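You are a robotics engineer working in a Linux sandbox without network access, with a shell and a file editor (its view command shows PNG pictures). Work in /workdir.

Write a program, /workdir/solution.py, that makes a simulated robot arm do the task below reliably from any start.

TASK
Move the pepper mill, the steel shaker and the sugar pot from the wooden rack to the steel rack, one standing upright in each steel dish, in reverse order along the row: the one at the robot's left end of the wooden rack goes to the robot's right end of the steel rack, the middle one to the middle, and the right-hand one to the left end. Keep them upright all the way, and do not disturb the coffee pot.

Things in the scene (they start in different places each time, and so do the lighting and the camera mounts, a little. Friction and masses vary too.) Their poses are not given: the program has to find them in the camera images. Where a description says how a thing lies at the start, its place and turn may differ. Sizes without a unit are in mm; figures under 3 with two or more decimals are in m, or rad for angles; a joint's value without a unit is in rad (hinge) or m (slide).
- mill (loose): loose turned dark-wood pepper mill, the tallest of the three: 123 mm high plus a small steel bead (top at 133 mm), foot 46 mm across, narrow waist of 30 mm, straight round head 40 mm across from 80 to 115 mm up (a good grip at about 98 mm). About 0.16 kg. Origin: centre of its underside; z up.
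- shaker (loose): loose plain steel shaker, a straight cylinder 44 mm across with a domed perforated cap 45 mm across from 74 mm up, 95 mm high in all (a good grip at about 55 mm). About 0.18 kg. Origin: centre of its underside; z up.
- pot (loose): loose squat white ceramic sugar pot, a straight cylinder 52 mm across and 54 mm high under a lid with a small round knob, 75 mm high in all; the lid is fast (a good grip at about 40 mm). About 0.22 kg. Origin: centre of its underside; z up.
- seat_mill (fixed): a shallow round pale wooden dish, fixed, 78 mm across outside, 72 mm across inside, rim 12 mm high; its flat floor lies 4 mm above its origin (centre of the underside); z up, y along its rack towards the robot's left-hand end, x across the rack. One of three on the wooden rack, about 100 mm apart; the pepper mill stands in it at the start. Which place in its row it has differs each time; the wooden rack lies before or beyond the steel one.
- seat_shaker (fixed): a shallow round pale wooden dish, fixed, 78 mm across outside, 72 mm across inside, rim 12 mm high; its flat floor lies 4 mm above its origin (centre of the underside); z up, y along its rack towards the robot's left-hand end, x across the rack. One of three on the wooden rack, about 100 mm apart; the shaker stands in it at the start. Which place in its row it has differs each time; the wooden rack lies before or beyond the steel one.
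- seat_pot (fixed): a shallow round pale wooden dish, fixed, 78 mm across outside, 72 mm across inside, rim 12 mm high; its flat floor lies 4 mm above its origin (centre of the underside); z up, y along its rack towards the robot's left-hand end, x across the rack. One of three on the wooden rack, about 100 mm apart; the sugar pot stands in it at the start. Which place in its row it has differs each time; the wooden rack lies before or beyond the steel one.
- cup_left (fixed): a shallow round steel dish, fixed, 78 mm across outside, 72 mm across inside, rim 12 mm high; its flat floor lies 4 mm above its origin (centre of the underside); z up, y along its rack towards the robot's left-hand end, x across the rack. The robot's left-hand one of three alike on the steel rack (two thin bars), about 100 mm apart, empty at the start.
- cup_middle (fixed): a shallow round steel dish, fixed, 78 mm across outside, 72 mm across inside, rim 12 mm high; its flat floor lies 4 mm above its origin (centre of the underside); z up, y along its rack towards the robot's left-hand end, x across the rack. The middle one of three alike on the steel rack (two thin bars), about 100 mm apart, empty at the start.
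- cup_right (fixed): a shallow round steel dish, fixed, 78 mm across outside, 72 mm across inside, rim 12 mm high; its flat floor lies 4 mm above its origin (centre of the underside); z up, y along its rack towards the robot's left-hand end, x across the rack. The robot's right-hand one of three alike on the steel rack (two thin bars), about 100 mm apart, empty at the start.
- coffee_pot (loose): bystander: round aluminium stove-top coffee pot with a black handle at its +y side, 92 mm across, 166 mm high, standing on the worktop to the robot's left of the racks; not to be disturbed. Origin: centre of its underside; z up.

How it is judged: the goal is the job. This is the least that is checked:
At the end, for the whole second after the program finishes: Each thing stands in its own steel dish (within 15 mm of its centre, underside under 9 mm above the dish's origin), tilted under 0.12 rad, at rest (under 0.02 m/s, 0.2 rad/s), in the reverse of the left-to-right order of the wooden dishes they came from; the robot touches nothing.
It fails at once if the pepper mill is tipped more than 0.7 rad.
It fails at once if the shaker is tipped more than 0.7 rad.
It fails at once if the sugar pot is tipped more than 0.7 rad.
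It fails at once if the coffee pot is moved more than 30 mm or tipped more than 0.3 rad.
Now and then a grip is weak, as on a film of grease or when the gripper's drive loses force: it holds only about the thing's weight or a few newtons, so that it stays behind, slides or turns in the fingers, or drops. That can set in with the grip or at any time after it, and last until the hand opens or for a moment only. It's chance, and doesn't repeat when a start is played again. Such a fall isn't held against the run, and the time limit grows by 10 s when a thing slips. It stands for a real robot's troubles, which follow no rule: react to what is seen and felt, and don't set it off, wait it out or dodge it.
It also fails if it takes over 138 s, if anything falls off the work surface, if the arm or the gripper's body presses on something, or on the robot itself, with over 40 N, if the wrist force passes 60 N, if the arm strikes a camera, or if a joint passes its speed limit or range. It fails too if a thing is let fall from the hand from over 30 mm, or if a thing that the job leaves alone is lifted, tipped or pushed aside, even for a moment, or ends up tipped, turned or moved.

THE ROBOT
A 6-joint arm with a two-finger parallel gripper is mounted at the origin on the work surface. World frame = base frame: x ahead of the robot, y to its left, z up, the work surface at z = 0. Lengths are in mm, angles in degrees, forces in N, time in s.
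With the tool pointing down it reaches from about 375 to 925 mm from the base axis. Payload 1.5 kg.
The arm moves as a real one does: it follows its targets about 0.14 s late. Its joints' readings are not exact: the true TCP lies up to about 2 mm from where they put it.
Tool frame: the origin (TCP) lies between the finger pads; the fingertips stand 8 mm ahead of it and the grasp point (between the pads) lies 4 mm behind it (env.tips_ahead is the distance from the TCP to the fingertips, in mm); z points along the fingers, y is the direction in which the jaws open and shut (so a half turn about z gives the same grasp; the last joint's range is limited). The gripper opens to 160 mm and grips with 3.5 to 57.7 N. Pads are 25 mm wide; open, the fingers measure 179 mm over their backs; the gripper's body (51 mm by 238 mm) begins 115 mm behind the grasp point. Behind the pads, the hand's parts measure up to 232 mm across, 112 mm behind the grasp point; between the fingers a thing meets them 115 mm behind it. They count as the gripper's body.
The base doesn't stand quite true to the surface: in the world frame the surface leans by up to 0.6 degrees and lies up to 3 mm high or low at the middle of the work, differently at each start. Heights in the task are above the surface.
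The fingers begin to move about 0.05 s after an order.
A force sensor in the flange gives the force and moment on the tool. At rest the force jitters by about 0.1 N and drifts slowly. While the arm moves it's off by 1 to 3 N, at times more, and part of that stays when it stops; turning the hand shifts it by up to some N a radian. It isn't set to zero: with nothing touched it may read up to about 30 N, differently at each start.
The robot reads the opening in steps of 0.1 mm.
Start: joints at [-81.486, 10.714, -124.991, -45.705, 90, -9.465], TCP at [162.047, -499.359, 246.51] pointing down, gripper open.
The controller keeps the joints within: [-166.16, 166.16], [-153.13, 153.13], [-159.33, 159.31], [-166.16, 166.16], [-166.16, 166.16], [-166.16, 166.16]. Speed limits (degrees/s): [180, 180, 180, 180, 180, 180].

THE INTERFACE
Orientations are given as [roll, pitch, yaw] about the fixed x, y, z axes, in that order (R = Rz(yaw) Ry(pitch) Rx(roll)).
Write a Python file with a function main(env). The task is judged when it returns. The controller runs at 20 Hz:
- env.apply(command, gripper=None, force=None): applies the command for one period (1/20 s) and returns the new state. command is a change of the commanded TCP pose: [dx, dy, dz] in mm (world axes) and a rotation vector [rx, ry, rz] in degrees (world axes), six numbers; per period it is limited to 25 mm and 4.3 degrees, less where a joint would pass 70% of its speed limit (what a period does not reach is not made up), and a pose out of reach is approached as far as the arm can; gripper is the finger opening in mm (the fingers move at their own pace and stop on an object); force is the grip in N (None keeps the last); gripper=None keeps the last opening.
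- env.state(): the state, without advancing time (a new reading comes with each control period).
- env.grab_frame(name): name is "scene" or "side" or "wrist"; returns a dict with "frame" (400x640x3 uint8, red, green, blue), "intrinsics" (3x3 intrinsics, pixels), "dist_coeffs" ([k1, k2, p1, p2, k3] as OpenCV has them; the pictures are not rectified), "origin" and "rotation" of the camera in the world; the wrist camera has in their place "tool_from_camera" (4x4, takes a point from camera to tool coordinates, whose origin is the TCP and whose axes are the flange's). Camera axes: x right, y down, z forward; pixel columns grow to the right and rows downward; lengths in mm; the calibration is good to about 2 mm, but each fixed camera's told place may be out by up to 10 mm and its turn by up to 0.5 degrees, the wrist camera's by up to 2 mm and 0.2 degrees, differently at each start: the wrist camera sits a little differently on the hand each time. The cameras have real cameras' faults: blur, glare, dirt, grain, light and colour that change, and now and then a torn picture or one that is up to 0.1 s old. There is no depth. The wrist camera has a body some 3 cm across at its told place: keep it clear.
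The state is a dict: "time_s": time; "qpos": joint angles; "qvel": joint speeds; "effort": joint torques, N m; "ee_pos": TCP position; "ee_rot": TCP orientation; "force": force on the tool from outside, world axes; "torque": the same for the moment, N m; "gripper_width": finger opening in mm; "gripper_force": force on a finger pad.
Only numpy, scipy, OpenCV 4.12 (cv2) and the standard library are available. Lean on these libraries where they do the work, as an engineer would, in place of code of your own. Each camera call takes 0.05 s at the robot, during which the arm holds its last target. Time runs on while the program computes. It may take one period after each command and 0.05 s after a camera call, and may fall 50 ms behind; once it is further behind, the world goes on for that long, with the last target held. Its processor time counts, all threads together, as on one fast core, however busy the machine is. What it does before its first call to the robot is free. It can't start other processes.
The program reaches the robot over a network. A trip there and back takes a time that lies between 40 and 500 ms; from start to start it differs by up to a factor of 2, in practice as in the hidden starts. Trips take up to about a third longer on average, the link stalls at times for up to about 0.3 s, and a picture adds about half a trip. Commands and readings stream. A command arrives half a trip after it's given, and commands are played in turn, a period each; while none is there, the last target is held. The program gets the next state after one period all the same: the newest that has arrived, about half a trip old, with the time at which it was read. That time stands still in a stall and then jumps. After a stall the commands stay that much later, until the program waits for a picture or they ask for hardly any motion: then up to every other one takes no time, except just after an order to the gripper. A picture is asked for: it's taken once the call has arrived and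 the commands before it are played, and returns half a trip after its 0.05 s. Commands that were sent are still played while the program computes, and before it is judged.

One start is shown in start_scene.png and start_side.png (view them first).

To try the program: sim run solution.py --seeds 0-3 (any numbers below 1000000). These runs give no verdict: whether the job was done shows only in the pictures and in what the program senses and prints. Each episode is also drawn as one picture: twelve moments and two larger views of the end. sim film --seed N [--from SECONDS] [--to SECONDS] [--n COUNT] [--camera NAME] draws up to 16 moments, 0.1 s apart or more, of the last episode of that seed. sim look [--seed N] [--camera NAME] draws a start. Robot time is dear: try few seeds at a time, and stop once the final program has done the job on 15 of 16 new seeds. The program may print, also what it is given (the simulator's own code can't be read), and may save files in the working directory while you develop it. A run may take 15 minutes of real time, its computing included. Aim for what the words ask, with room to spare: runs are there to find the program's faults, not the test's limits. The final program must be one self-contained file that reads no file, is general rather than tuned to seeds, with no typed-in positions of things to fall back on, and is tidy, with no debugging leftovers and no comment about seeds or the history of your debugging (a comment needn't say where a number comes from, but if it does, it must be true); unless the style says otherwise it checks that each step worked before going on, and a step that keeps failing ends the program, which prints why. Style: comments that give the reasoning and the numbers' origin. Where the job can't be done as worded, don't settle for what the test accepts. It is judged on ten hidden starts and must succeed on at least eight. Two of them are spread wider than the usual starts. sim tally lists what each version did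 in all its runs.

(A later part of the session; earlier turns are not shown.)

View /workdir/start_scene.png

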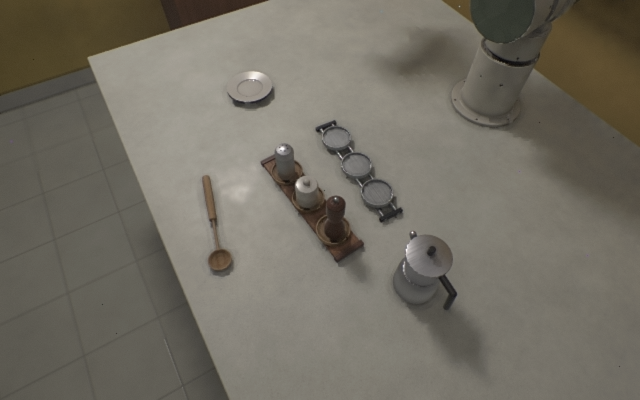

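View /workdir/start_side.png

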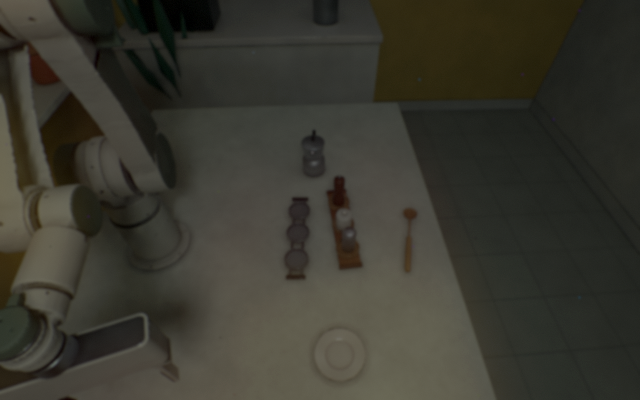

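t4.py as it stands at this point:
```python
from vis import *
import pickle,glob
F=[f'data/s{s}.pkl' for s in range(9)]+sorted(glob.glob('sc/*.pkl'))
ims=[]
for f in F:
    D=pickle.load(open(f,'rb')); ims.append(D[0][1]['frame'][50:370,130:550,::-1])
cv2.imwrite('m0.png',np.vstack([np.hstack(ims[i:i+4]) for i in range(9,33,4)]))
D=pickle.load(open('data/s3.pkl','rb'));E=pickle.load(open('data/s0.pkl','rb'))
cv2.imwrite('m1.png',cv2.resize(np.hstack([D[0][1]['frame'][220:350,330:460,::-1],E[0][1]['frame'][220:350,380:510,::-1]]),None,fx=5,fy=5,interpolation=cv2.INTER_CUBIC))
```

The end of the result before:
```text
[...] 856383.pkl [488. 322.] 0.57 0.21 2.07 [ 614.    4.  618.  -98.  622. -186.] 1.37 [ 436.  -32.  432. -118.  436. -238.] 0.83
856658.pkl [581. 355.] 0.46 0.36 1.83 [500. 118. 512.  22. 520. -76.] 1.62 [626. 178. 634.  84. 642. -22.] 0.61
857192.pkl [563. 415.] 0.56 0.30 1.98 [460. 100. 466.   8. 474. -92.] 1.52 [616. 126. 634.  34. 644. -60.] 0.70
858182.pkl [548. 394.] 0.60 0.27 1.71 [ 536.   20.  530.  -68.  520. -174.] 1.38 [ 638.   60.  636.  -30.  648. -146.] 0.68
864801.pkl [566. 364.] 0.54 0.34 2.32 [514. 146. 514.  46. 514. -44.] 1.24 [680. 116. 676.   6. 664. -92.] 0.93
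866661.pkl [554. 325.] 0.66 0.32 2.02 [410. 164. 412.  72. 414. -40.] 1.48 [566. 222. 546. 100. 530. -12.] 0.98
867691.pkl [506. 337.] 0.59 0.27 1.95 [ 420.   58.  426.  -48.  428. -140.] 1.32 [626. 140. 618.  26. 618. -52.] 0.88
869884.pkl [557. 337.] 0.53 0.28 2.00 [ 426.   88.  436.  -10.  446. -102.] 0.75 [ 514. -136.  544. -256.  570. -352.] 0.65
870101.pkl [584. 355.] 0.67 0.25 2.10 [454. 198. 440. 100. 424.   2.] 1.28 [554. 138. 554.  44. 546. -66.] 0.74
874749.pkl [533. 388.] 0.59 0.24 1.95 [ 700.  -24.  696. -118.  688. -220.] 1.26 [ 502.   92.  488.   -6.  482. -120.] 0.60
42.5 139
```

```bash
cd /workdir; cat > solution.py <<'E'
import itertools
from dataclasses import dataclass

import cv2
import numpy as np
from scipy.sparse.csgraph import dijkstra
from scipy.spatial.transform import Rotation

cv2.setNumThreads(1)

PERIOD = 0.05
FLOOR_Z = 12.0
RIM_Z = 20.0
LIFT = 17.0
SURVEY_Z = 230.0
TRAVEL_Z = 190.0
GRIP_FORCE = 25.0
DOWN = Rotation.from_euler("xyz", [180, 0, -90], degrees=True)
UP = np.array([0.0, 0.0, 1.0])
MAP_CORNER, MAP_SIZE, MAP_STEP = np.array([320.0, -440.0]), (280, 440), 2.0


class Failure(Exception):
    pass


@dataclass(eq=False)
class Thing:
    name: str
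    width: float
    height: float
    tips: float
    outline: list
    marks: list
    place: np.ndarray = None
    goal: np.ndarray = None


def make_things():
    return [
        Thing("pepper mill", 40, 133, 64, [(19.5, 80), (19.5, 115), (14, 123)], [(5.5, 129, 16)]),
        Thing("shaker", 45, 95, 38, [(22, 0), (22.5, 74), (22.5, 83), (18, 95)], [(18, 95, 48)]),
        Thing("sugar pot", 52, 75, 27, [(26, 0), (26, 55), (24, 59)], [(24, 59, 40), (7.5, 68, 20)]),
    ]


def rotation_of(angles):
    return Rotation.from_euler("xyz", angles, degrees=True)


def grid(*axes):
    return np.array(np.meshgrid(*axes, indexing="ij")).reshape(len(axes), -1).T


def span(half, step):
    n = round(half / step)
    return np.arange(-n, n + 1) * step


def edge_field(image, sigma):
    soft = cv2.GaussianBlur(np.log(image.astype(np.float32) + 25), (0, 0), sigma)
    gx, gy = cv2.Sobel(soft, -1, 1, 0), cv2.Sobel(soft, -1, 0, 1)
    xx, yy, xy = (gx * gx).sum(2), (gy * gy).sum(2), (gx * gy).sum(2)
    power = xx + yy
    knee = max(8 * np.median(power), 0.15 / sigma ** 2)
    return np.dstack([xx - yy, 2 * xy]) / (power + knee)[..., None]


class View:
    def __init__(self, shot, state, sigma=0.9):
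        self.K = np.asarray(shot["intrinsics"], float)
        self.image = cv2.undistort(shot["frame"], self.K, np.asarray(shot["dist_coeffs"], float))
        self.free = np.ones(self.image.shape[:2], np.uint8)
        self.tcp = np.asarray(state["ee_pos"], float)
        if "tool_from_camera" in shot:
            mount = np.asarray(shot["tool_from_camera"])
            tool = rotation_of(state["ee_rot"]).as_matrix()
            self.R, self.eye = tool @ mount[:3, :3], tool @ mount[:3, 3] + self.tcp
            half = state["gripper_width"] / 2
            for side in (-1, 1):
                finger = grid([-15, 15], [side * (half - 1), side * (half + 13)], [-110, 11])
                pixels = self.project(finger @ tool.T + self.tcp).astype(np.int32)
                cv2.fillConvexPoly(self.free, cv2.convexHull(pixels), 0)
        else:
            self.R = rotation_of(shot["rotation"]).as_matrix()
            self.eye = np.asarray(shot["origin"], float)
        self.field = edge_field(self.image, sigma) * self.free[..., None]

    def project(self, points):
        p = (points - self.eye) @ (self.R @ self.K.T)
        return p[..., :2] / p[..., 2:]

    def plan(self, image):
        plane = np.column_stack([[MAP_STEP, 0, 0], [0, MAP_STEP, 0], np.r_[MAP_CORNER, RIM_Z] - self.eye])
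        return cv2.warpPerspective(image, self.K @ self.R.T @ plane, MAP_SIZE,
                                   flags=cv2.INTER_LINEAR | cv2.WARP_INVERSE_MAP)

    def match(self, contour, places):
        points, tangents = contour
        middle = points + places.mean(0)
        along = self.project(middle + tangents) - self.project(middle)
        angle = 2 * np.arctan2(along[:, 1], along[:, 0])
        pixels = self.project(points + places[:, None]).astype(np.float32)
        edges = cv2.remap(self.field, pixels, None, cv2.INTER_LINEAR)
        return -(edges[..., 0] @ np.cos(angle) + edges[..., 1] @ np.sin(angle)) / len(points)


def circle(radius, z, count=48):
    a = np.linspace(0, 2 * np.pi, count, endpoint=False)
    return (np.c_[radius * np.cos(a), radius * np.sin(a), np.full(count, z)],
            np.c_[-np.sin(a), np.cos(a), np.zeros(count)])


def arc(radius, z, facing):
    points, tangents = circle(radius, z)
    keep = points[:, :2] @ facing[:2] > 0.3 * radius * np.hypot(*facing[:2])
    return points[keep], tangents[keep]


def join(*contours):
    return tuple(np.vstack(part) for part in zip(*contours))


def dish_contour(view, place):
    to_camera = view.eye - place
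    return join(circle(39, 8), circle(36, 8), arc(36, 0, -to_camera), arc(39, -4, to_camera))


def thing_contour(thing, view, place, turn=Rotation.identity()):
    points = turn.apply(np.vstack([circle(r, z)[0] for r, z in thing.outline]))
    pixels = view.project(points + place).astype(np.float32)
    hull = cv2.convexHull(pixels, returnPoints=False).ravel()
    hull = np.r_[hull, hull[0]]
    run = np.r_[0, np.cumsum(np.linalg.norm(np.diff(pixels[hull], axis=0), axis=1))]
    at = np.linspace(0, run[-1], 80, endpoint=False)
    behind, on, ahead = (np.column_stack([np.interp(at + d, run, c, period=run[-1]) for c in points[hull].T])
                         for d in (-1, 0, 1))
    tangents = (ahead - behind) / np.linalg.norm(ahead - behind, axis=1, keepdims=True)
    marks = join(*(circle(*mark) for mark in thing.marks))
    return join((on, tangents), tuple(turn.apply(part) for part in marks))


def fit(views, contour_of, guess, reach, z_reach):
    best = np.asarray(guess, float)
    for offsets in (grid(span(reach, 1.5), span(reach, 1.5), span(z_reach, 3)),
                    grid(span(2, 0.5), span(2, 0.5), span(min(z_reach, 2), 1))):
        places = best + offsets
        scores = np.mean([view.match(contour_of(view, best), places) for view in views], axis=0)
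        best = places[scores.argmax()]
    return best, scores.max()


def ring_map(views):
    y, x = np.mgrid[-24:25, -24:25] * MAP_STEP
    band = np.exp(-0.5 * ((np.hypot(x, y) - 37) / 2) ** 2)
    band, angle = band / band.sum(), 2 * np.arctan2(y, x)
    total, count = 0, 0
    for view in views:
        seen = cv2.erode(view.plan(view.free), np.ones((7, 7), np.uint8))
        total = total + edge_field(view.plan(view.image), 0.8) * seen[..., None]
        count = count + seen
    field = total / np.maximum(count, 1)[..., None]
    return (cv2.filter2D(field[..., 0], -1, band * np.cos(angle))
            + cv2.filter2D(field[..., 1], -1, band * np.sin(angle)))


def find_rows(views):
    score = cv2.GaussianBlur(ring_map(views), (0, 0), 1.0)
    rows, columns = np.nonzero((score == cv2.dilate(score, np.ones((7, 7), np.uint8))) & (score > 0.06))
    strongest = np.argsort(-score[rows, columns])[:90]
    peaks = MAP_CORNER + MAP_STEP * np.c_[columns, rows][strongest]
    values = score[rows, columns][strongest]
    candidates = []
    for left, right in itertools.permutations(range(len(peaks)), 2):
        along = peaks[left] - peaks[right]
        length = np.hypot(*along)
        if 165 < length < 240 and along[1] > 0.75 * length:
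            along = along / length
            off = peaks - (peaks[left] + peaks[right]) / 2
            between = (abs(off @ along) < 24) & (abs(off @ [along[1], -along[0]]) < 9)
            if between.any():
                trio = [left, np.argmax(values * between), right]
                candidates.append((values[trio].sum() + values[trio].min(), peaks[trio]))
    found = []
    for _, row in sorted(candidates, key=lambda c: -c[0]):
        if all(np.linalg.norm(row[:, None] - other, axis=2).min() > 72 for other in found):
            found.append(row)
    return found[:2]


def wood_map(view):
    red, _, blue = cv2.split(view.plan(view.image).astype(np.float32))
    seen = view.plan(view.free) > 0
    warmth = (red - blue) / (red + blue + 20)
    return np.clip(warmth - np.median(warmth[seen]), 0, 0.25) * seen


def rough_dishes(view):
    wood = cv2.blur(wood_map(view), (round(70 / MAP_STEP), round(320 / MAP_STEP)), borderType=cv2.BORDER_CONSTANT)
    centre = MAP_CORNER + MAP_STEP * np.array(cv2.minMaxLoc(wood)[3])
    others = [row for row in find_rows([view]) if abs(row[1, 0] - centre[0]) > 60]
    if not others:
        return None
    return centre + [[0, 100], [0, 0], [0, -100]], others[0]


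def find_coffee_pot(view):
    places = grid(MAP_CORNER[0] + np.arange(0, 520, 3.0), np.arange(50, 560, 3.0), [0])
    contour = join(circle(42.5, 139), arc(46, 2, view.eye - places.mean(0)), circle(7, 158, 12))
    scores = view.match(contour, places)
    return places[scores.argmax(), :2], scores.max()


class Arm:
    def __init__(self, env):
        self.env = env
        self.state = env.state()
        self.history = []
        self.adopt_reading()

    def adopt_reading(self):
        self.target = np.array(self.state["ee_pos"], float)
        self.turn = rotation_of(self.state["ee_rot"])

    def step(self, shift=(0, 0, 0), spin=(0, 0, 0), **grip):
        before = self.state["time_s"]
        self.state = self.env.apply([*shift, *spin], **grip)
        self.target = self.target + shift
        self.turn = Rotation.from_rotvec(spin, degrees=True) * self.turn
        if self.state["time_s"] > before:
            self.history.append(self.state)

    def recent(self, key, count):
        return np.array([state[key] for state in self.history[-count:]])

    def force(self, count=3):
        return np.median(self.recent("force", count), axis=0)

    def wait(self, seconds):
        until = self.state["time_s"] + seconds
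        while self.state["time_s"] < until:
            self.step()

    def glide(self, goal, speed=250.0, turn=None, alarm=None):
        shift = np.asarray(goal, float) - self.target
        spin = np.zeros(3) if turn is None else (turn * self.turn.inv()).as_rotvec(degrees=True)
        count = int(max(np.linalg.norm(shift) / speed, np.linalg.norm(spin) / 50) / PERIOD) + 8
        pace = np.minimum(np.minimum(np.arange(count), np.arange(count)[::-1]) + 1, 7)
        for share in pace / pace.sum():
            self.step(shift * share, spin * share)
            if alarm and alarm():
                return False
        return True

    def settle(self, alarm=None):
        start = self.state["time_s"]
        self.wait(0.2)
        while self.state["time_s"] < start + 2.5:
            if alarm and alarm():
                return False
            still = np.ptp(self.recent("ee_pos", 3), axis=0).max() < 0.25
            there = np.linalg.norm(self.state["ee_pos"] - self.target) < 1.5
            if still and (there or self.state["time_s"] > start + 1.2):
                break
            self.step()
        return True

    def reach(self, goal, speed=250.0, turn=DOWN):
        for _ in range(3):
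            self.glide(goal, speed, turn)
            self.settle()
            off_turn = np.degrees((rotation_of(self.state["ee_rot"]) * turn.inv()).magnitude())
            if np.linalg.norm(self.state["ee_pos"] - goal) < 1.6 and off_turn < 0.4:
                return
            self.adopt_reading()
        raise Failure(f"the arm does not get to {np.round(goal)}")

    def grip(self, opening, force=GRIP_FORCE):
        self.step(gripper=opening, force=force)
        start, first = self.state["time_s"], self.state["gripper_width"]
        while self.state["time_s"] < start + 2.5:
            self.step()
            widths = self.recent("gripper_width", 3)
            begun = abs(widths[-1] - first) > 0.5 or self.state["time_s"] > start + 1.0
            if begun and np.ptp(widths) < 0.25:
                break
        return self.state["gripper_width"]

    def look(self, camera="wrist", sigma=0.9):
        shot = self.env.grab_frame(camera)
        self.state = self.env.state()
        return View(shot, self.state, sigma)


def over(place, z):
    return np.r_[place[:2], z]


def within_reach(point):
    radius = np.hypot(*point[:2])
    return np.r_[point[:2] * np.clip(radius, 385, 880) / radius, point[2]]


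def nearest(views, place, count=3):
    def distance(view):
        return np.hypot(*(view.tcp[:2] - place[:2] - [0, -40]))
    return sorted(views, key=distance)[:count]


def survey(arm):
    for camera in ("scene", "scene", "side"):
        fixed = arm.look(camera)
        rough = rough_dishes(fixed)
        coffee, coffee_score = find_coffee_pot(fixed)
        if rough and coffee_score > 0.25:
            break
    else:
        raise Failure("the racks and the coffee pot are not to be seen in the fixed cameras")
    spots = [*rough[0][::-1], *rough[1]]
    corner = arm.target[:2] / np.hypot(*arm.target[:2]) + spots[0] / np.hypot(*spots[0])
    arm.glide(over(520 * corner / np.hypot(*corner), SURVEY_Z + 20), 300, DOWN)
    views = []
    for _ in range(3):
        for spot in spots:
            arm.reach(within_reach(over(spot, SURVEY_Z)))
            views.append(arm.look())
        rows = find_rows(views)
        if len(rows) == 2:
            spots = [p for p in np.vstack(rows) if min(np.hypot(*(v.tcp[:2] - p)) for v in views) > 65]
            if not spots:
                break
    else:
        raise Failure("the wrist camera does not find two rows of three dishes")
    wood = cv2.blur(sum(wood_map(view) for view in views), (25, 25))
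    rows.sort(key=lambda row: sum(wood[j, i] for i, j in ((row - MAP_CORNER) / MAP_STEP).astype(int)))
    racks = []
    for row in rows:
        fits = [fit(nearest(views, p), dish_contour, over(p, FLOOR_Z), 8, 0) for p in row]
        print("dishes", [(p.round(1).tolist(), round(float(s), 2)) for p, s in fits])
        racks.append([p for p, _ in fits])
    cups, seats = racks
    coffee = coffee + np.mean(cups, axis=0)[:2] - rough[1].mean(0)
    things = make_things()
    fits = {(thing, i): fit(nearest(views, seat), lambda v, p: thing_contour(thing, v, p), seat, 12, 3)
            for thing in things for i, seat in enumerate(seats)}
    orders = sorted(itertools.permutations(things), key=lambda o: -sum(fits[t, i][1] for i, t in enumerate(o)))
    print("orders", [round(float(sum(fits[t, i][1] for i, t in enumerate(o))), 2) for o in orders])
    for i, thing in enumerate(orders[0]):
        thing.place, thing.goal = fits[thing, i][0], cups[2 - i]
        print(thing.name, thing.place.round(1), round(float(fits[thing, i][1]), 2))
    print("coffee", coffee.round(), round(float(coffee_score), 2))
    return orders[0], seats, cups, coffee


def low_route(start, goal, obstacles, waypoints):
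    nodes = np.array([start[:2], goal[:2], *waypoints])
    legs = nodes[None] - nodes[:, None]
    length = np.linalg.norm(legs, axis=2)
    cost = length + 40
    for centre, berth in obstacles:
        to_centre = centre[:2] - nodes[:, None]
        along = np.clip((to_centre * legs).sum(2) / np.maximum(length, 1) ** 2, 0, 1)
        distance = np.linalg.norm(to_centre - along[..., None] * legs, axis=2)
        cost[distance < min(berth, distance[0, 0] - 1, distance[1, 1] - 1)] = np.inf
    total, previous = dijkstra(cost, indices=0, return_predecessors=True)
    if np.isinf(total[1]):
        return None, 2000.0
    path = [1]
    while previous[path[0]] > 0:
        path.insert(0, previous[path[0]])
    return list(nodes[path]), total[1]


class Job:
    def __init__(self, env):
        self.arm = Arm(env)
        self.things, self.seats, self.cups, self.coffee = survey(self.arm)
        dishes = [p[:2] for p in self.seats + self.cups]
        self.waypoints = dishes + [(a + b) / 2 for a in dishes[:3] for b in dishes[3:]]

    def route(self, thing, start, goal, done=()):
        own = thing.width / 2 + 13
        obstacles = [(other.goal if other in done else other.place, own + 26 + 10)
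                     for other in self.things if other is not thing]
        return low_route(start, goal, obstacles + [(self.coffee, own + 60 + 15)], self.waypoints)

    def order(self):
        return min(itertools.permutations(self.things),
                   key=lambda o: sum(self.route(t, t.place, t.goal, o[:i])[1] for i, t in enumerate(o)))

    def in_hand(self, thing):
        view = self.arm.look(sigma=1.6)
        guess = view.tcp - UP * (8 + thing.tips)
        place, score = fit([view], lambda v, p: thing_contour(thing, v, p), guess - UP * 9, 6, 18)
        print("  t %.1f in hand" % self.arm.state["time_s"], (place - guess).round(1), round(float(score), 2),
              self.arm.force().round(1), self.arm.state["gripper_width"], self.arm.state["gripper_force"])
        return place - guess

    def move(self, thing):
        arm = self.arm
        opening = thing.width + 26
        arm.step(gripper=opening)
        arm.glide(over(arm.target, TRAVEL_Z))
        arm.glide(over(thing.place, TRAVEL_Z))
        arm.reach(over(thing.place, thing.place[2] + thing.height + 30))
        place, score = fit([arm.look(sigma=1.3)], lambda v, p: thing_contour(thing, v, p), thing.place, 9, 0)
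        print(thing.name, "hover", (place - thing.place).round(1), round(float(score), 2))
        z = FLOOR_Z + thing.tips + 8
        arm.glide(over(place, arm.target[2]))
        arm.reach(over(place, z), 120)
        arm.grip(0)
        self.in_hand(thing)
        arm.wait(0.2)
        path, _ = self.route(thing, place, thing.goal)
        print("  path", path)
        lift = LIFT if path else 175
        arm.reach(over(place, z + lift), 40 if path else 120)
        self.in_hand(thing)
        arm.wait(0.25)
        base = arm.force(5)

        def alarm():
            change = arm.force() - base
            return change[2] > 1.3 or np.hypot(*change[:2]) > 2.5 or arm.state["gripper_force"] < 0.6 * GRIP_FORCE

        for point in path or [thing.goal]:
            if not (arm.glide(over(point, z + lift), 50, alarm=alarm) and arm.settle(alarm)):
                arm.wait(0.7)
                print("  ALARM")
                self.in_hand(thing)
                arm.grip(0, 57)
                self.in_hand(thing)
                raise Failure("alarm")
        self.in_hand(thing)
        arm.reach(over(thing.goal, z + 6), 40 if path else 120)
        base = arm.force()
        while arm.force(2)[2] - base[2] < 1.5 and arm.target[2] > z - 8:
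            arm.step(-0.25 * UP)
        print("  touch", round(arm.state["ee_pos"][2] - z, 1))
        arm.glide(over(arm.target, arm.state["ee_pos"][2] - 0.3))
        arm.grip(opening)
        arm.reach(over(thing.goal, FLOOR_Z + thing.height + 30), 120)
        view = arm.look(sigma=1.3)
        thing.place, score = fit([view], lambda v, p: thing_contour(thing, v, p), thing.goal, 15, 0)
        cup, cup_score = fit([view], dish_contour, thing.goal, 6, 0)
        print("  placed", (thing.place - thing.goal).round(1), round(float(score), 2), (cup - thing.goal).round(1), round(float(cup_score), 2))


def main(env):
    try:
        job = Job(env)
        for thing in job.order():
            job.move(thing)
        job.arm.reach(over(job.arm.target, TRAVEL_Z))
    except Failure as why:
        print("Stopped:", why)
E
cat > mkdev.sh <<'E'
#!/bin/bash
# development only: solution.py plus a recorder
cat solution.py > dev.py; cat >> dev.py <<'F'


_main = main
def main(env):
    import pickle, time
    L, D = [], []
    class Rec:
        tips_ahead = env.tips_ahead
        def state(self): return env.state()
        def apply(self, c, gripper=None, force=None):
            s = env.apply(c, gripper=gripper, force=force); L.append((c, gripper, s)); return s
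        def grab_frame(self, n):
            f = env.grab_frame(n); D.append((n, f, env.state())); return f
    try:
        _main(Rec())
    finally:
        name = 'log/%d_%d.pk' % (int(D[0][1]['origin'][0] * 1000), time.time() % 1e5)
        pickle.dump((L, D), open(name, 'wb')); print(name)
F
E
chmod +x mkdev.sh; mkdir -p log; cat > t6.py <<'E'
from solution import *
import pickle,glob
np.set_printoptions(precision=0,suppress=True,linewidth=170)
for f in [f'data/s{s}.pkl' for s in range(9)]+sorted(glob.glob('sc/*.pkl')):
    D=pickle.load(open(f,'rb')); o=[]
    for d in D[:2]:
        v=View(*d[1:]); r=rough_dishes(v); c=find_coffee_pot(v); o+=[r[0][1],r[1][1]] if r else [None]; o+=[c[0],'%.2f |'%c[1]]
    print(f[-10:],*o)
E
python3 t6.py
```

```text
ata/s0.pkl [468.  72.] [622. 108.] [500. 386.] 0.59 | [468.  44.] [628. 114.] [509. 395.] 0.53 |
ata/s1.pkl [658.  -8.] [508.  26.] [530. 347.] 0.61 | [640. -40.] [502.  14.] [530. 329.] 0.45 |
ata/s2.pkl [482.  16.] [676.  64.] [563. 320.] 0.56 | [480. -16.] [682.  50.] [674.  59.] 0.41 |
ata/s3.pkl [588.  90.] [460.  64.] [608. 329.] 0.62 | [580.  68.] [458.  50.] [608. 311.] 0.44 |
ata/s4.pkl [ 494. -102.] [696. -76.] [467. 377.] 0.52 | [ 486. -120.] [698. -82.] [473. 383.] 0.56 |
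ata/s5.pkl [710. -46.] [500.  56.] [524. 341.] 0.65 | [696. -60.] [498.  56.] [521. 353.] 0.36 |
ata/s6.pkl [556. -20.] [662.  44.] [536. 329.] 0.54 | [548. -22.] [656.  48.] [542. 344.] 0.55 |
ata/s7.pkl [568. 118.] [434. 102.] [491. 371.] 0.59 | [562. 104.] [436.  92.] [488. 371.] 0.52 |
ata/s8.pkl [438. 188.] [646.  70.] [554. 320.] 0.67 | [420. 154.] [642.  52.] [545. 308.] 0.38 |
834137.pkl [ 574. -108.] [692. -26.] [542. 341.] 0.44 | [ 556. -122.] [698. -26.] [548. 350.] 0.46 |
836173.pkl [560.  62.] [692.  -2.] [590. 359.] 0.66 | [536.  28.] [696. -16.] [590. 344.] 0.55 |
838543.pkl [494. -28.] [686.  48.] [581. 383.] 0.59 | [490. -50.] [686.  42.] [578. 371.] 0.64 |
841748.pkl [ 678. -108.] [ 426. -102.] [560. 377.] 0.60 | [ 662. -122.] [ 408. -116.] [551. 377.] 0.30 |
842441.pkl [474.   6.] [ 586. -122.] [521. 386.] 0.68 | [458. -24.] [ 586. -134.] [521. 380.] 0.48 |
843700.pkl [634.  26.] [500.  80.] [584. 374.] 0.57 | [608.  10.] [542.  20.] [569. 377.] 0.51 |
844514.pkl [552.  -4.] [700. -32.] [515. 329.] 0.58 | [532. -34.] [696. -40.] [509. 320.] 0.56 |
849498.pkl [668.  74.] [518.  92.] [518. 341.] 0.44 | [354. 280.] [644.  10.] [512. 362.] 0.49 |
849590.pkl [ 642. -166.] [478. -40.] [551. 365.] 0.55 | [ 640. -188.] [492. -50.] [554. 353.] 0.56 |
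850330.pkl [448. -56.] [672. 114.] [599. 371.] 0.50 | [422. -72.] [674. 102.] [596. 359.] 0.52 |
851720.pkl [464. -84.] [634. -52.] [509. 374.] 0.58 | [780.  12.] [630. -46.] [509. 389.] 0.36 |
852081.pkl [612. -26.] [462. -82.] [593. 371.] 0.56 | [604. -60.] [ 460. -108.] [593. 344.] 0.42 |
854988.pkl [536. -92.] [694.  52.] [566. 365.] 0.48 | [ 524. -128.] [692.  34.] [560. 347.] 0.41 |
855111.pkl [424. -78.] [658. -32.] [479. 398.] 0.62 | [422. -88.] [672. -26.] [485. 410.] 0.61 |
856383.pkl [ 440. -116.] [618. -98.] [491. 323.] 0.59 | [ 420. -140.] [ 608. -104.] [479. 320.] 0.53 |
856658.pkl [640.  92.] [512.  20.] [581. 356.] 0.50 | [638.  66.] [572. -36.] [584. 356.] 0.48 |
857192.pkl [644.  40.] [466.   8.] [563. 416.] 0.60 | [630.   8.] [456. -20.] [557. 392.] 0.64 |
858182.pkl [644. -18.] [530. -68.] [551. 392.] 0.64 | [622. -48.] [514. -84.] [539. 383.] 0.64 |
864801.pkl [678.  30.] [514.  46.] [566. 362.] 0.53 | [660.   6.] [516.  40.] [569. 356.] 0.39 |
866661.pkl [552.  92.] [412.  72.] [554. 326.] 0.66 | [542.  60.] [422.  54.] [563. 323.] 0.52 |
867691.pkl [622.  66.] [426. -48.] [506. 338.] 0.58 | [624.  64.] [438. -40.] [515. 353.] 0.44 |
869884.pkl [794.  92.] [436. -10.] [560. 338.] 0.59 | [ 548. -180.] [432. -30.] [554. 320.] 0.60 |
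870101.pkl [554.  48.] [440. 100.] [584. 353.] 0.68 | [546.  30.] [438.  96.] [461.  98.] 0.41 |
874749.pkl [500.  -4.] [ 692. -122.] [533. 389.] 0.57 | [ 504. -264.] [ 682. -120.] [521. 389.] 0.45 |
```

```bash
cd /workdir; ./mkdev.sh; sim run dev.py --seeds 0-3
```

```text
seed 0: ran (82.68 s, 0.57 s of it while the program computed)
  peaks (forces smoothed over 0.04 s; joint_speed as a share of its limit): {'wrist_N': 10.26, 'joint_speed': 0.27}
  printed:
    dishes [([627.5, 207.0, 12.0], 0.51), ([634.5, 110.5, 12.0], 0.55), ([642.0, 0.5, 12.0], 0.45)]
    dishes [([482.5, 171.5, 12.0], 0.41), ([469.5, 71.0, 12.0], 0.49), ([452.0, -34.0, 12.0], 0.46)]
    orders [1.19, 1.08, 1.01, 0.83, 0.78, 0.72]
    sugar pot [482.5 171.5  17. ] 0.4
    pepper mill [467.   69.5  17. ] 0.52
    shaker [454.5 -36.   17. ] 0.27
    coffee [513. 389.] 0.59
    sugar pot hover [ 1. -1.  0.] 0.41
      t 22.6 in hand [ 1.5 -1.   7. ] 0.3 [ 4.7  5.2 -9.6] 51.361999999999995 25.001258150596897
      path [array([6.42e+02, 5.00e-01])]
      t 24.5 in hand [  1.   7. -23.] 0.19 [  4.6   5.  -11.5] 51.361999999999995 25.000111170202974
      t 30.9 in hand [ 1.5 -1.5  8. ] 0.28 [  4.6   5.1 -11.2] 51.361999999999995 24.998472741868902
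      touch -1.0
      placed [3.5 1.5 0. ] 0.27 [-0.5  2.   0. ] 0.36
    pepper mill hover [0. 0. 0.] 0.74
      t 43.6 in hand [ 1. -1.  6.] 0.34 [ 4.8  4.8 -9.5] 39.04 24.99328691395931
      path [array([634.5, 110.5])]
      t 45.5 in hand [1.5 0.  5. ] 0.35 [  4.9   4.8 -10.9] 39.04 24.992452588048764
      t 50.6 in hand [1.5 0.  4. ] 0.34 [  4.7   4.9 -10.3] 39.04 24.995351214311086
      touch 0.2
      placed [2.  1.5 0. ] 0.65 [0.  0.5 0. ] 0.29
    shaker hover [0.5 0.  0. ] 0.37
      t 63.5 in hand [  1.5   0.5 -29. ] 0.26 [ 4.3  5.1 -9.8] 43.187999999999995 24.990461845882237
      path [array([558.5, 141. ]), array([627.5, 207. ])]
      t 65.5 in hand [ -2.   8. -17.] 0.27 [  4.8   5.1 -11.3] 43.187999999999995 24.989776199217886
      t 74.0 in hand [ 1.5  3.  -4. ] 0.23 [  4.3   4.5 -11. ] 43.187999999999995 24.98984526610002
      touch 1.1
      placed [2.  2.5 0. ] 0.31 [-1.  -0.5  0. ] 0.37
    log/843355_19978.pk
seed 1: ran (80.0 s, 0.57 s of it while the program computed)
  peaks (forces smoothed over 0.04 s; joint_speed as a share of its limit): {'wrist_N': 12.58, 'joint_speed': 0.28}
  printed:
    dishes [([504.5, 130.5, 12.0], 0.66), ([505.5, 19.0, 12.0], 0.68), ([502.0, -85.0, 12.0], 0.56)]
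    dishes [([633.5, 78.0, 12.0], 0.5), ([648.5, -27.5, 12.0], 0.56), ([663.0, -128.5, 12.0], 0.56)]
    orders [1.49, 1.08, 1.06, 1.02, 0.87, 0.8]
    pepper mill [635.5  80.5  14. ] 0.44
    shaker [649. -30.   8.] 0.5
    sugar pot [ 664.  -129.5   13. ] 0.55
    coffee [525. 340.] 0.61
    pepper mill hover [0.5 0.  0. ] 0.72
      t 22.1 in hand [ 4.5 -5.5 10. ] 0.37 [-0.3 -5.5 -2.9] 39.162 24.98775549349375
      path [array([502., -85.])]
      t 23.9 in hand [ 4.5 -6.  11. ] 0.34 [-0.3 -5.5 -4.3] 39.162 24.989316292922013
      t 29.7 in hand [ 4.5 -6.5 11. ] 0.33 [-0.  -5.  -4.3] 39.162 24.990360112278722
      touch 1.3
      placed [4. 0. 0.] 0.81 [-2.5  3.5  0. ] 0.41
    shaker hover [ 0.5 -0.5  0. ] 0.54
      t 41.7 in hand [ 3.  3. -9.] 0.46 [ 0.1 -5.4 -2. ] 43.187999999999995 24.99554452719167
      path [array([505.5,  19. ])]
      t 43.6 in hand [ 3.   1.5 -7. ] 0.45 [-0.7 -5.4 -4.5] 43.187999999999995 24.991126506356522
      t 48.2 in hand [ 3.  1. -7.] 0.45 [ 0.2 -5.8 -4.3] 43.187999999999995 24.99126676702872
      touch 1.4
      placed [ 4. -2.  0.] 0.53 [-3.5  1.5  0. ] 0.42
    sugar pot hover [-0.5 -0.5  0. ] 0.74
      t 60.8 in hand [ 3.  2. -2.] 0.47 [-0.3 -5.6 -2.2] 51.24 24.95940501293603
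      path [array([569.  , 104.25]), array([504.5, 130.5])]
      t 62.7 in hand [ 3.  -0.5  2. ] 0.44 [-0.4 -5.6 -5.1] 51.24 24.953113636586863
      t 71.5 in hand [  4.   5. -25.] 0.24 [-0.  -5.7 -5.1] 51.24 24.95237144189673
      touch 1.4
      placed [4.  0.5 0. ] 0.65 [1.5 0.5 0. ] 0.42
    log/854089_19976.pk
seed 2: ran (88.04 s, 0.57 s of it while the program computed)
  peaks (forces smoothed over 0.04 s; joint_speed as a share of its limit): {'wrist_N': 10.51, 'joint_speed': 0.28}
  printed:
    dishes [([686.5, 147.0, 12.0], 0.69), ([674.0, 46.0, 12.0], 0.59), ([660.0, -49.5, 12.0], 0.52)]
    dishes [([480.0, 94.0, 12.0], 0.49), ([468.0, -8.0, 12.0], 0.46), ([455.5, -108.0, 12.0], 0.49)]
    orders [1.45, 1.01, 1.0, 0.99, 0.81, 0.74]
    shaker [483.  93.   9.] 0.52
    pepper mill [469.   -9.5  13. ] 0.45
    sugar pot [ 458.5 -109.    15. ] 0.48
    coffee [562. 303.] 0.56
    shaker hover [0.5 0.  0. ] 0.62
      t 24.2 in hand [ 1.   1.5 -6. ] 0.42 [-1.2 -2.4 -6.8] 43.554 4.065457881606562
      path [array([660. , -49.5])]
      t 26.3 in hand [ 1.   0.5 -7. ] 0.3 [-0.7 -2.5 -9. ] 43.066 24.996734381934402
      t 32.5 in hand [ 1.   0.5 -7. ] 0.34 [-0.8 -2.  -9.2] 43.066 24.996820931619368
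      touch 1.2
      placed [ 3.5 -2.   0. ] 0.54 [0. 0. 0.] 0.46
    pepper mill hover [ 0.5 -0.5  0. ] 0.67
      t 45.6 in hand [1. 1. 0.] 0.27 [-0.8 -2.4 -8.1] 39.04 24.983952014590614
      path [array([674.,  46.])]
      t 47.7 in hand [1. 0. 1.] 0.25 [-0.3 -2.4 -9.9] 39.04 24.98663217702415
      t 53.7 in hand [ 2.5 -4.5  7. ] 0.28 [-0.6 -2.5 -9.4] 39.04 24.98683571408037
      touch 0.6
      placed [2.  0.5 0. ] 0.62 [-1.   1.5  0. ] 0.49
    sugar pot hover [0.5 0.5 0. ] 0.72
      t 67.4 in hand [ 1.  2. -2.] 0.52 [-0.5 -2.1 -7.4] 51.484 25.001310983207077
      path [array([577.25,  69.5 ]), array([686.5, 147. ])]
      t 69.6 in hand [1. 1. 0.] 0.49 [-0.4 -2.3 -9.4] 51.484 24.999362812377512
      t 79.2 in hand [  0.5   4.  -10. ] 0.29 [-0.4 -2.6 -9.4] 51.484 24.999798859935254
      touch 2.2
      placed [2.5 2.  0. ] 0.63 [ 2. -1.  0.] 0.43
    log/859835_19981.pk
seed 3: ran (81.47 s, 0.58 s of it while the program computed)
  peaks (forces smoothed over 0.04 s; joint_speed as a share of its limit): {'wrist_N': 13.85, 'joint_speed': 0.27}
  printed:
    dishes [([462.0, 148.5, 12.0], 0.68), ([452.5, 56.0, 12.0], 0.67), ([443.0, -55.5, 12.0], 0.6)]
    dishes [([577.5, 178.5, 12.0], 0.53), ([580.0, 84.5, 12.0], 0.5), ([582.5, -16.5, 12.0], 0.53)]
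    orders [1.74, 1.28, 1.25, 1.09, 0.95, 0.94]
    pepper mill [573.5 178.5  11. ] 0.6
    sugar pot [580.5  88.   11. ] 0.67
    shaker [583.5 -19.   10. ] 0.47
    coffee [602. 321.] 0.62
    sugar pot hover [ 0.5 -1.   0. ] 0.69
      t 22.4 in hand [ 1.   1.5 -2. ] 0.5 [ 2.6 -0.3  0.2] 51.484 24.99207091882454
      path [array([452.5,  56. ])]
      t 24.4 in hand [ 1.5 -0.5  1. ] 0.48 [ 2.8  0.1 -2.8] 51.484 24.989556289147572
      t 28.6 in hand [ 1.5 -1.   2. ] 0.43 [ 3.1 -0.5 -2.7] 51.484 24.989105575974122
      touch 0.6
      placed [ 3.  -0.5  0. ] 0.73 [0.  1.5 0. ] 0.49
    pepper mill hover [0.5 0.  0. ] 0.71
      t 40.9 in hand [ 3.5 -4.5  6. ] 0.31 [ 2.5 -0.2  0.4] 39.162 24.997630748348456
      path [array([517.5 ,  19.75]), array([443. , -55.5])]
      t 42.9 in hand [ 3.  -4.5  6. ] 0.32 [ 2.8 -0.2 -2.2] 39.162 24.998719584596074
      t 50.9 in hand [ 2.5 -5.5  7. ] 0.29 [ 2.9  0.  -1.7] 39.162 25.00019312897166
      touch -1.8
      placed [ 2.  -1.5  0. ] 0.79 [-1.5  3.5  0. ] 0.54
    shaker hover [0.  0.5 0. ] 0.67
      t 63.7 in hand [ 1.5  2.  -8. ] 0.52 [ 2.4 -0.2  0.7] 43.066 24.999976066028466
      path [array([515.  , 117.25]), array([462. , 148.5])]
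      t 65.7 in hand [ 1.5  2.5 -9. ] 0.49 [ 2.7 -0.3 -1.8] 43.066 25.000050716480473
      t 72.4 in hand [ 1.  2. -7.] 0.46 [ 3.  -0.3 -1.7] 43.066 25.000072437615017
      touch -0.6
      placed [ 3.5 -1.5  0. ] 0.65 [0. 0. 0.] 0.49
    log/853864_19978.pk
seed 0 drawn, picture: /workdir/pics/film_39_0.png
seed 1 drawn, picture: /workdir/pics/film_39_1.png
seed 2 drawn, picture: /workdir/pics/film_39_2.png
seed 3 drawn, picture: /workdir/pics/film_39_3.png
4 run
```

```bash
cd /workdir; cat > t7.py <<'E'
from solution import *
import pickle,glob
rows=[]
for f in sorted(glob.glob('log/*.pk')):
    L,D=pickle.load(open(f,'rb'))
    H=[d for d in D if d[0]=='wrist' and d[2]['gripper_width']<56]
    r=[]
    for d in H:
        w=d[2]['gripper_width']; t=make_things()[0 if w<41 else 1 if w<47 else 2]
        v=View(*d[1:]); p=v.tcp-UP*(8+t.tips)+[1.5,0,0]; im=v.image[...,::-1].copy()
        for u in v.project(thing_contour(t,v,p)[0]+p): cv2.circle(im,tuple(u.astype(int)),1,(0,255,0),-1)
        r.append(im[130:400,245:455])
    rows.append(np.hstack(r))
cv2.imwrite('m0.png',np.vstack(rows))
E
python3 t7.py
```

View /workdir/m0.png

View /workdir/pics/film_39_3.png

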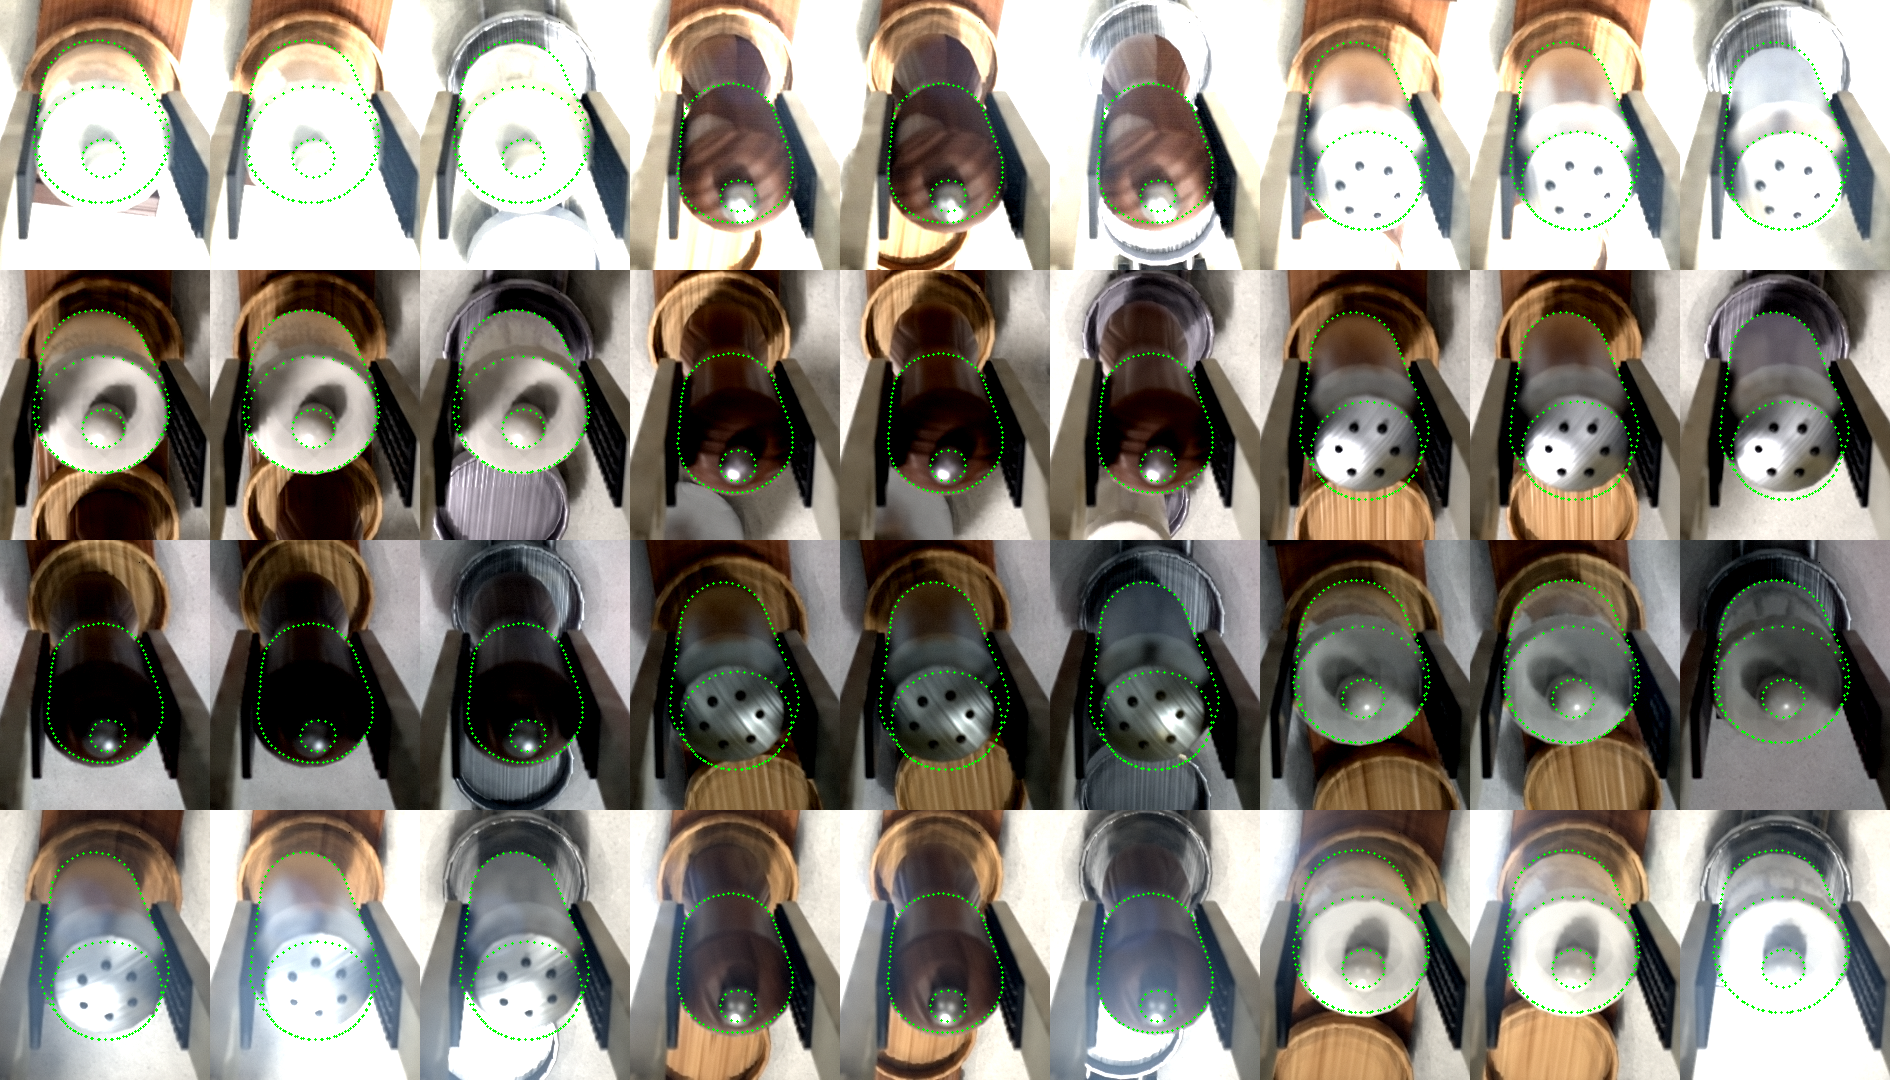

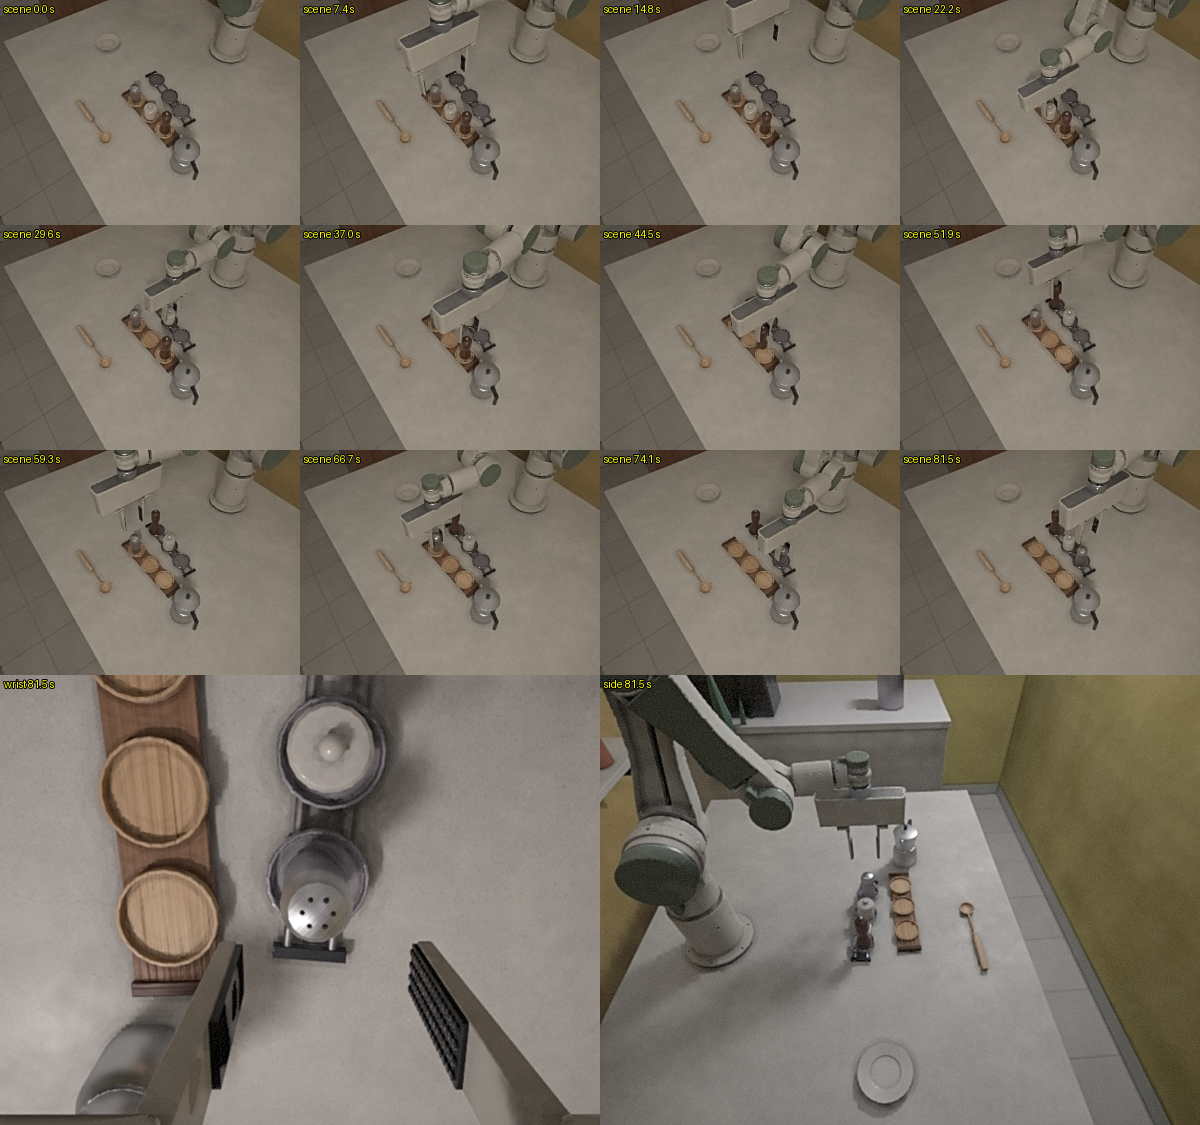

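```bash
cd /workdir; cat > t8.py <<'E'
from solution import *
import solution,pickle,glob
np.set_printoptions(precision=1,suppress=True,linewidth=170)
acc={}
for f in sorted(glob.glob('log/*.pk')):
    L,D=pickle.load(open(f,'rb'))
    print(f,[round(d[2]['time_s'],1) for d in D])
    for i,d in enumerate(D):
        w=d[2]['gripper_width']
        if 60<w<80:
            t=make_things()[0 if w<68 else 1 if w<74 else 2]; v=View(*d[1:],1.0)
            p,s=fit([v],lambda v,p:thing_contour(t,v,p),over(v.tcp,12),9,0)
            acc[t.name]=acc.get(t.name,0)+np.array([v.match(circle(r,0),p+grid([0],[0],np.arange(140,-5,-1.))) for r in np.arange(2,32,.25)]).T
for k,a in acc.items():
    m=(a==cv2.dilate(a,np.ones((9,9))))&(a>.3*a.max()); print(k,[(2+j/4,140-int(i),round(float(a[i,j])/8,2)) for i,j in zip(*np.nonzero(m))])
L,D=pickle.load(open(glob.glob('log/859835*')[0],'rb'))
for c,g,s in L:
    if 22.6<s['time_s']<25: print(round(s['time_s'],2),g,s['gripper_width'],round(s['gripper_force'],1))
E
python3 t8.py
```

```text
log/843355_19978.pk [0.3, 6.2, 8.0, 9.8, 12.1, 13.8, 15.6, 19.6, 22.6, 24.5, 30.9, 37.1, 40.4, 43.6, 45.5, 50.6, 56.9, 60.5, 63.5, 65.5, 74.0, 79.8]
log/853864_19978.pk [0.3, 6.5, 8.2, 10.1, 12.0, 13.7, 15.6, 19.4, 22.4, 24.4, 28.6, 34.5, 37.7, 40.9, 42.9, 50.9, 57.4, 60.6, 63.7, 65.7, 72.4, 78.6]
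log/854089_19976.pk [0.3, 6.4, 8.2, 9.9, 11.9, 13.6, 15.3, 18.9, 22.1, 23.9, 29.7, 35.5, 38.7, 41.7, 43.6, 48.2, 54.0, 57.8, 60.8, 62.7, 71.5, 77.2]
log/859835_19981.pk [0.4, 6.2, 8.2, 10.1, 12.8, 14.8, 16.8, 20.9, 24.2, 26.3, 32.5, 38.7, 42.1, 45.6, 47.7, 53.7, 60.1, 64.1, 67.4, 69.6, 79.2, 85.0]
sugar pot [(np.float64(4.25), 103, 0.21), (np.float64(5.75), 100, 0.22), (np.float64(11.0), 89, 0.23), (np.float64(15.5), 79, 0.26), (np.float64(5.5), 74, 0.28), (np.float64(19.5), 71, 0.31), (np.float64(8.25), 66, 0.32), (np.float64(29.0), 62, 0.21), (np.float64(10.0), 61, 0.3), (np.float64(24.25), 59, 0.61), (np.float64(26.75), 53, 0.54), (np.float64(5.5), 46, 0.19), (np.float64(30.5), 43, 0.46), (np.float64(20.0), 38, 0.2), (np.float64(2.0), 36, 0.21), (np.float64(17.25), 28, 0.2), (np.float64(28.25), 16, 0.34), (np.float64(31.75), 9, 0.22), (np.float64(26.25), 2, 0.36), (np.float64(30.25), -4, 0.19), (np.float64(31.75), -4, 0.2)]
pepper mill [(np.float64(9.25), 139, 0.34), (np.float64(4.25), 134, 0.69), (np.float64(11.75), 134, 0.24), (np.float64(6.0), 130, 0.72), (np.float64(9.0), 122, 0.26), (np.float64(19.5), 115, 0.78), (np.float64(24.25), 101, 0.27), (np.float64(20.0), 96, 0.28), (np.float64(21.25), 89, 0.3), (np.float64(18.75), 74, 0.34), (np.float64(17.25), 65, 0.31), (np.float64(14.5), 55, 0.26), (np.float64(29.0), 42, 0.31), (np.float64(31.75), 22, 0.31), (np.float64(24.5), 20, 0.34), (np.float64(23.75), 9, 0.38), (np.float64(29.75), 5, 0.25), (np.float64(31.0), 2, 0.25), (np.float64(27.25), -4, 0.24)]
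shaker [(np.float64(3.75), 125, 0.16), (np.float64(9.25), 114, 0.17), (np.float64(11.5), 110, 0.18), (np.float64(14.0), 104, 0.21), (np.float64(7.0), 97, 0.17), (np.float64(17.75), 95, 0.5), (np.float64(23.0), 82, 0.45), (np.float64(9.75), 66, 0.2), (np.float64(30.5), 64, 0.31), (np.float64(7.25), 58, 0.2), (np.float64(15.5), 48, 0.16), (np.float64(27.75), 46, 0.27), (np.float64(31.75), 39, 0.22), (np.float64(22.5), 23, 0.31), (np.float64(31.75), 21, 0.25), (np.float64(6.25), 15, 0.19), (np.float64(22.5), 13, 0.32), (np.float64(28.5), 8, 0.23), (np.float64(31.75), -4, 0.27)]
22.61 None 71.00399999999999 0.0
22.66 None 71.00399999999999 0.0
22.71 None 71.00399999999999 0.0
22.76 None 71.00399999999999 0.0
22.81 None 71.00399999999999 0.0
22.86 None 71.00399999999999 0.0
22.91 None 71.00399999999999 0.0
22.96 0 71.00399999999999 0.0
23.01 None 71.00399999999999 0.0
23.06 None 71.00399999999999 0.0
23.11 None 71.00399999999999 0.0
23.16 None 71.00399999999999 0.0
23.21 None 71.00399999999999 0.0
23.26 None 71.00399999999999 0.0
23.31 None 70.76 0.0
23.36 None 65.392 0.0
23.41 None 56.974 0.0
23.46 None 47.336 0.0
23.51 None 43.187999999999995 25.0
23.56 None 43.187999999999995 25.0
23.61 None 43.187999999999995 25.0
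24.23 None 43.554 4.1
24.24 None 43.554 4.1
24.32 None 43.554 4.1
24.38 None 43.554 4.1
24.43 None 43.554 4.1
24.48 None 43.554 4.1
24.52 None 43.554 4.1
24.57 None 43.554 4.1
24.62 None 43.554 4.1
24.68 None 43.554 4.1
24.73 None 43.554 4.1
24.77 None 43.554 4.1
24.82 None 43.554 4.1
24.88 None 43.554 4.1
24.93 None 43.554 4.1
24.98 None 43.554 4.1
```

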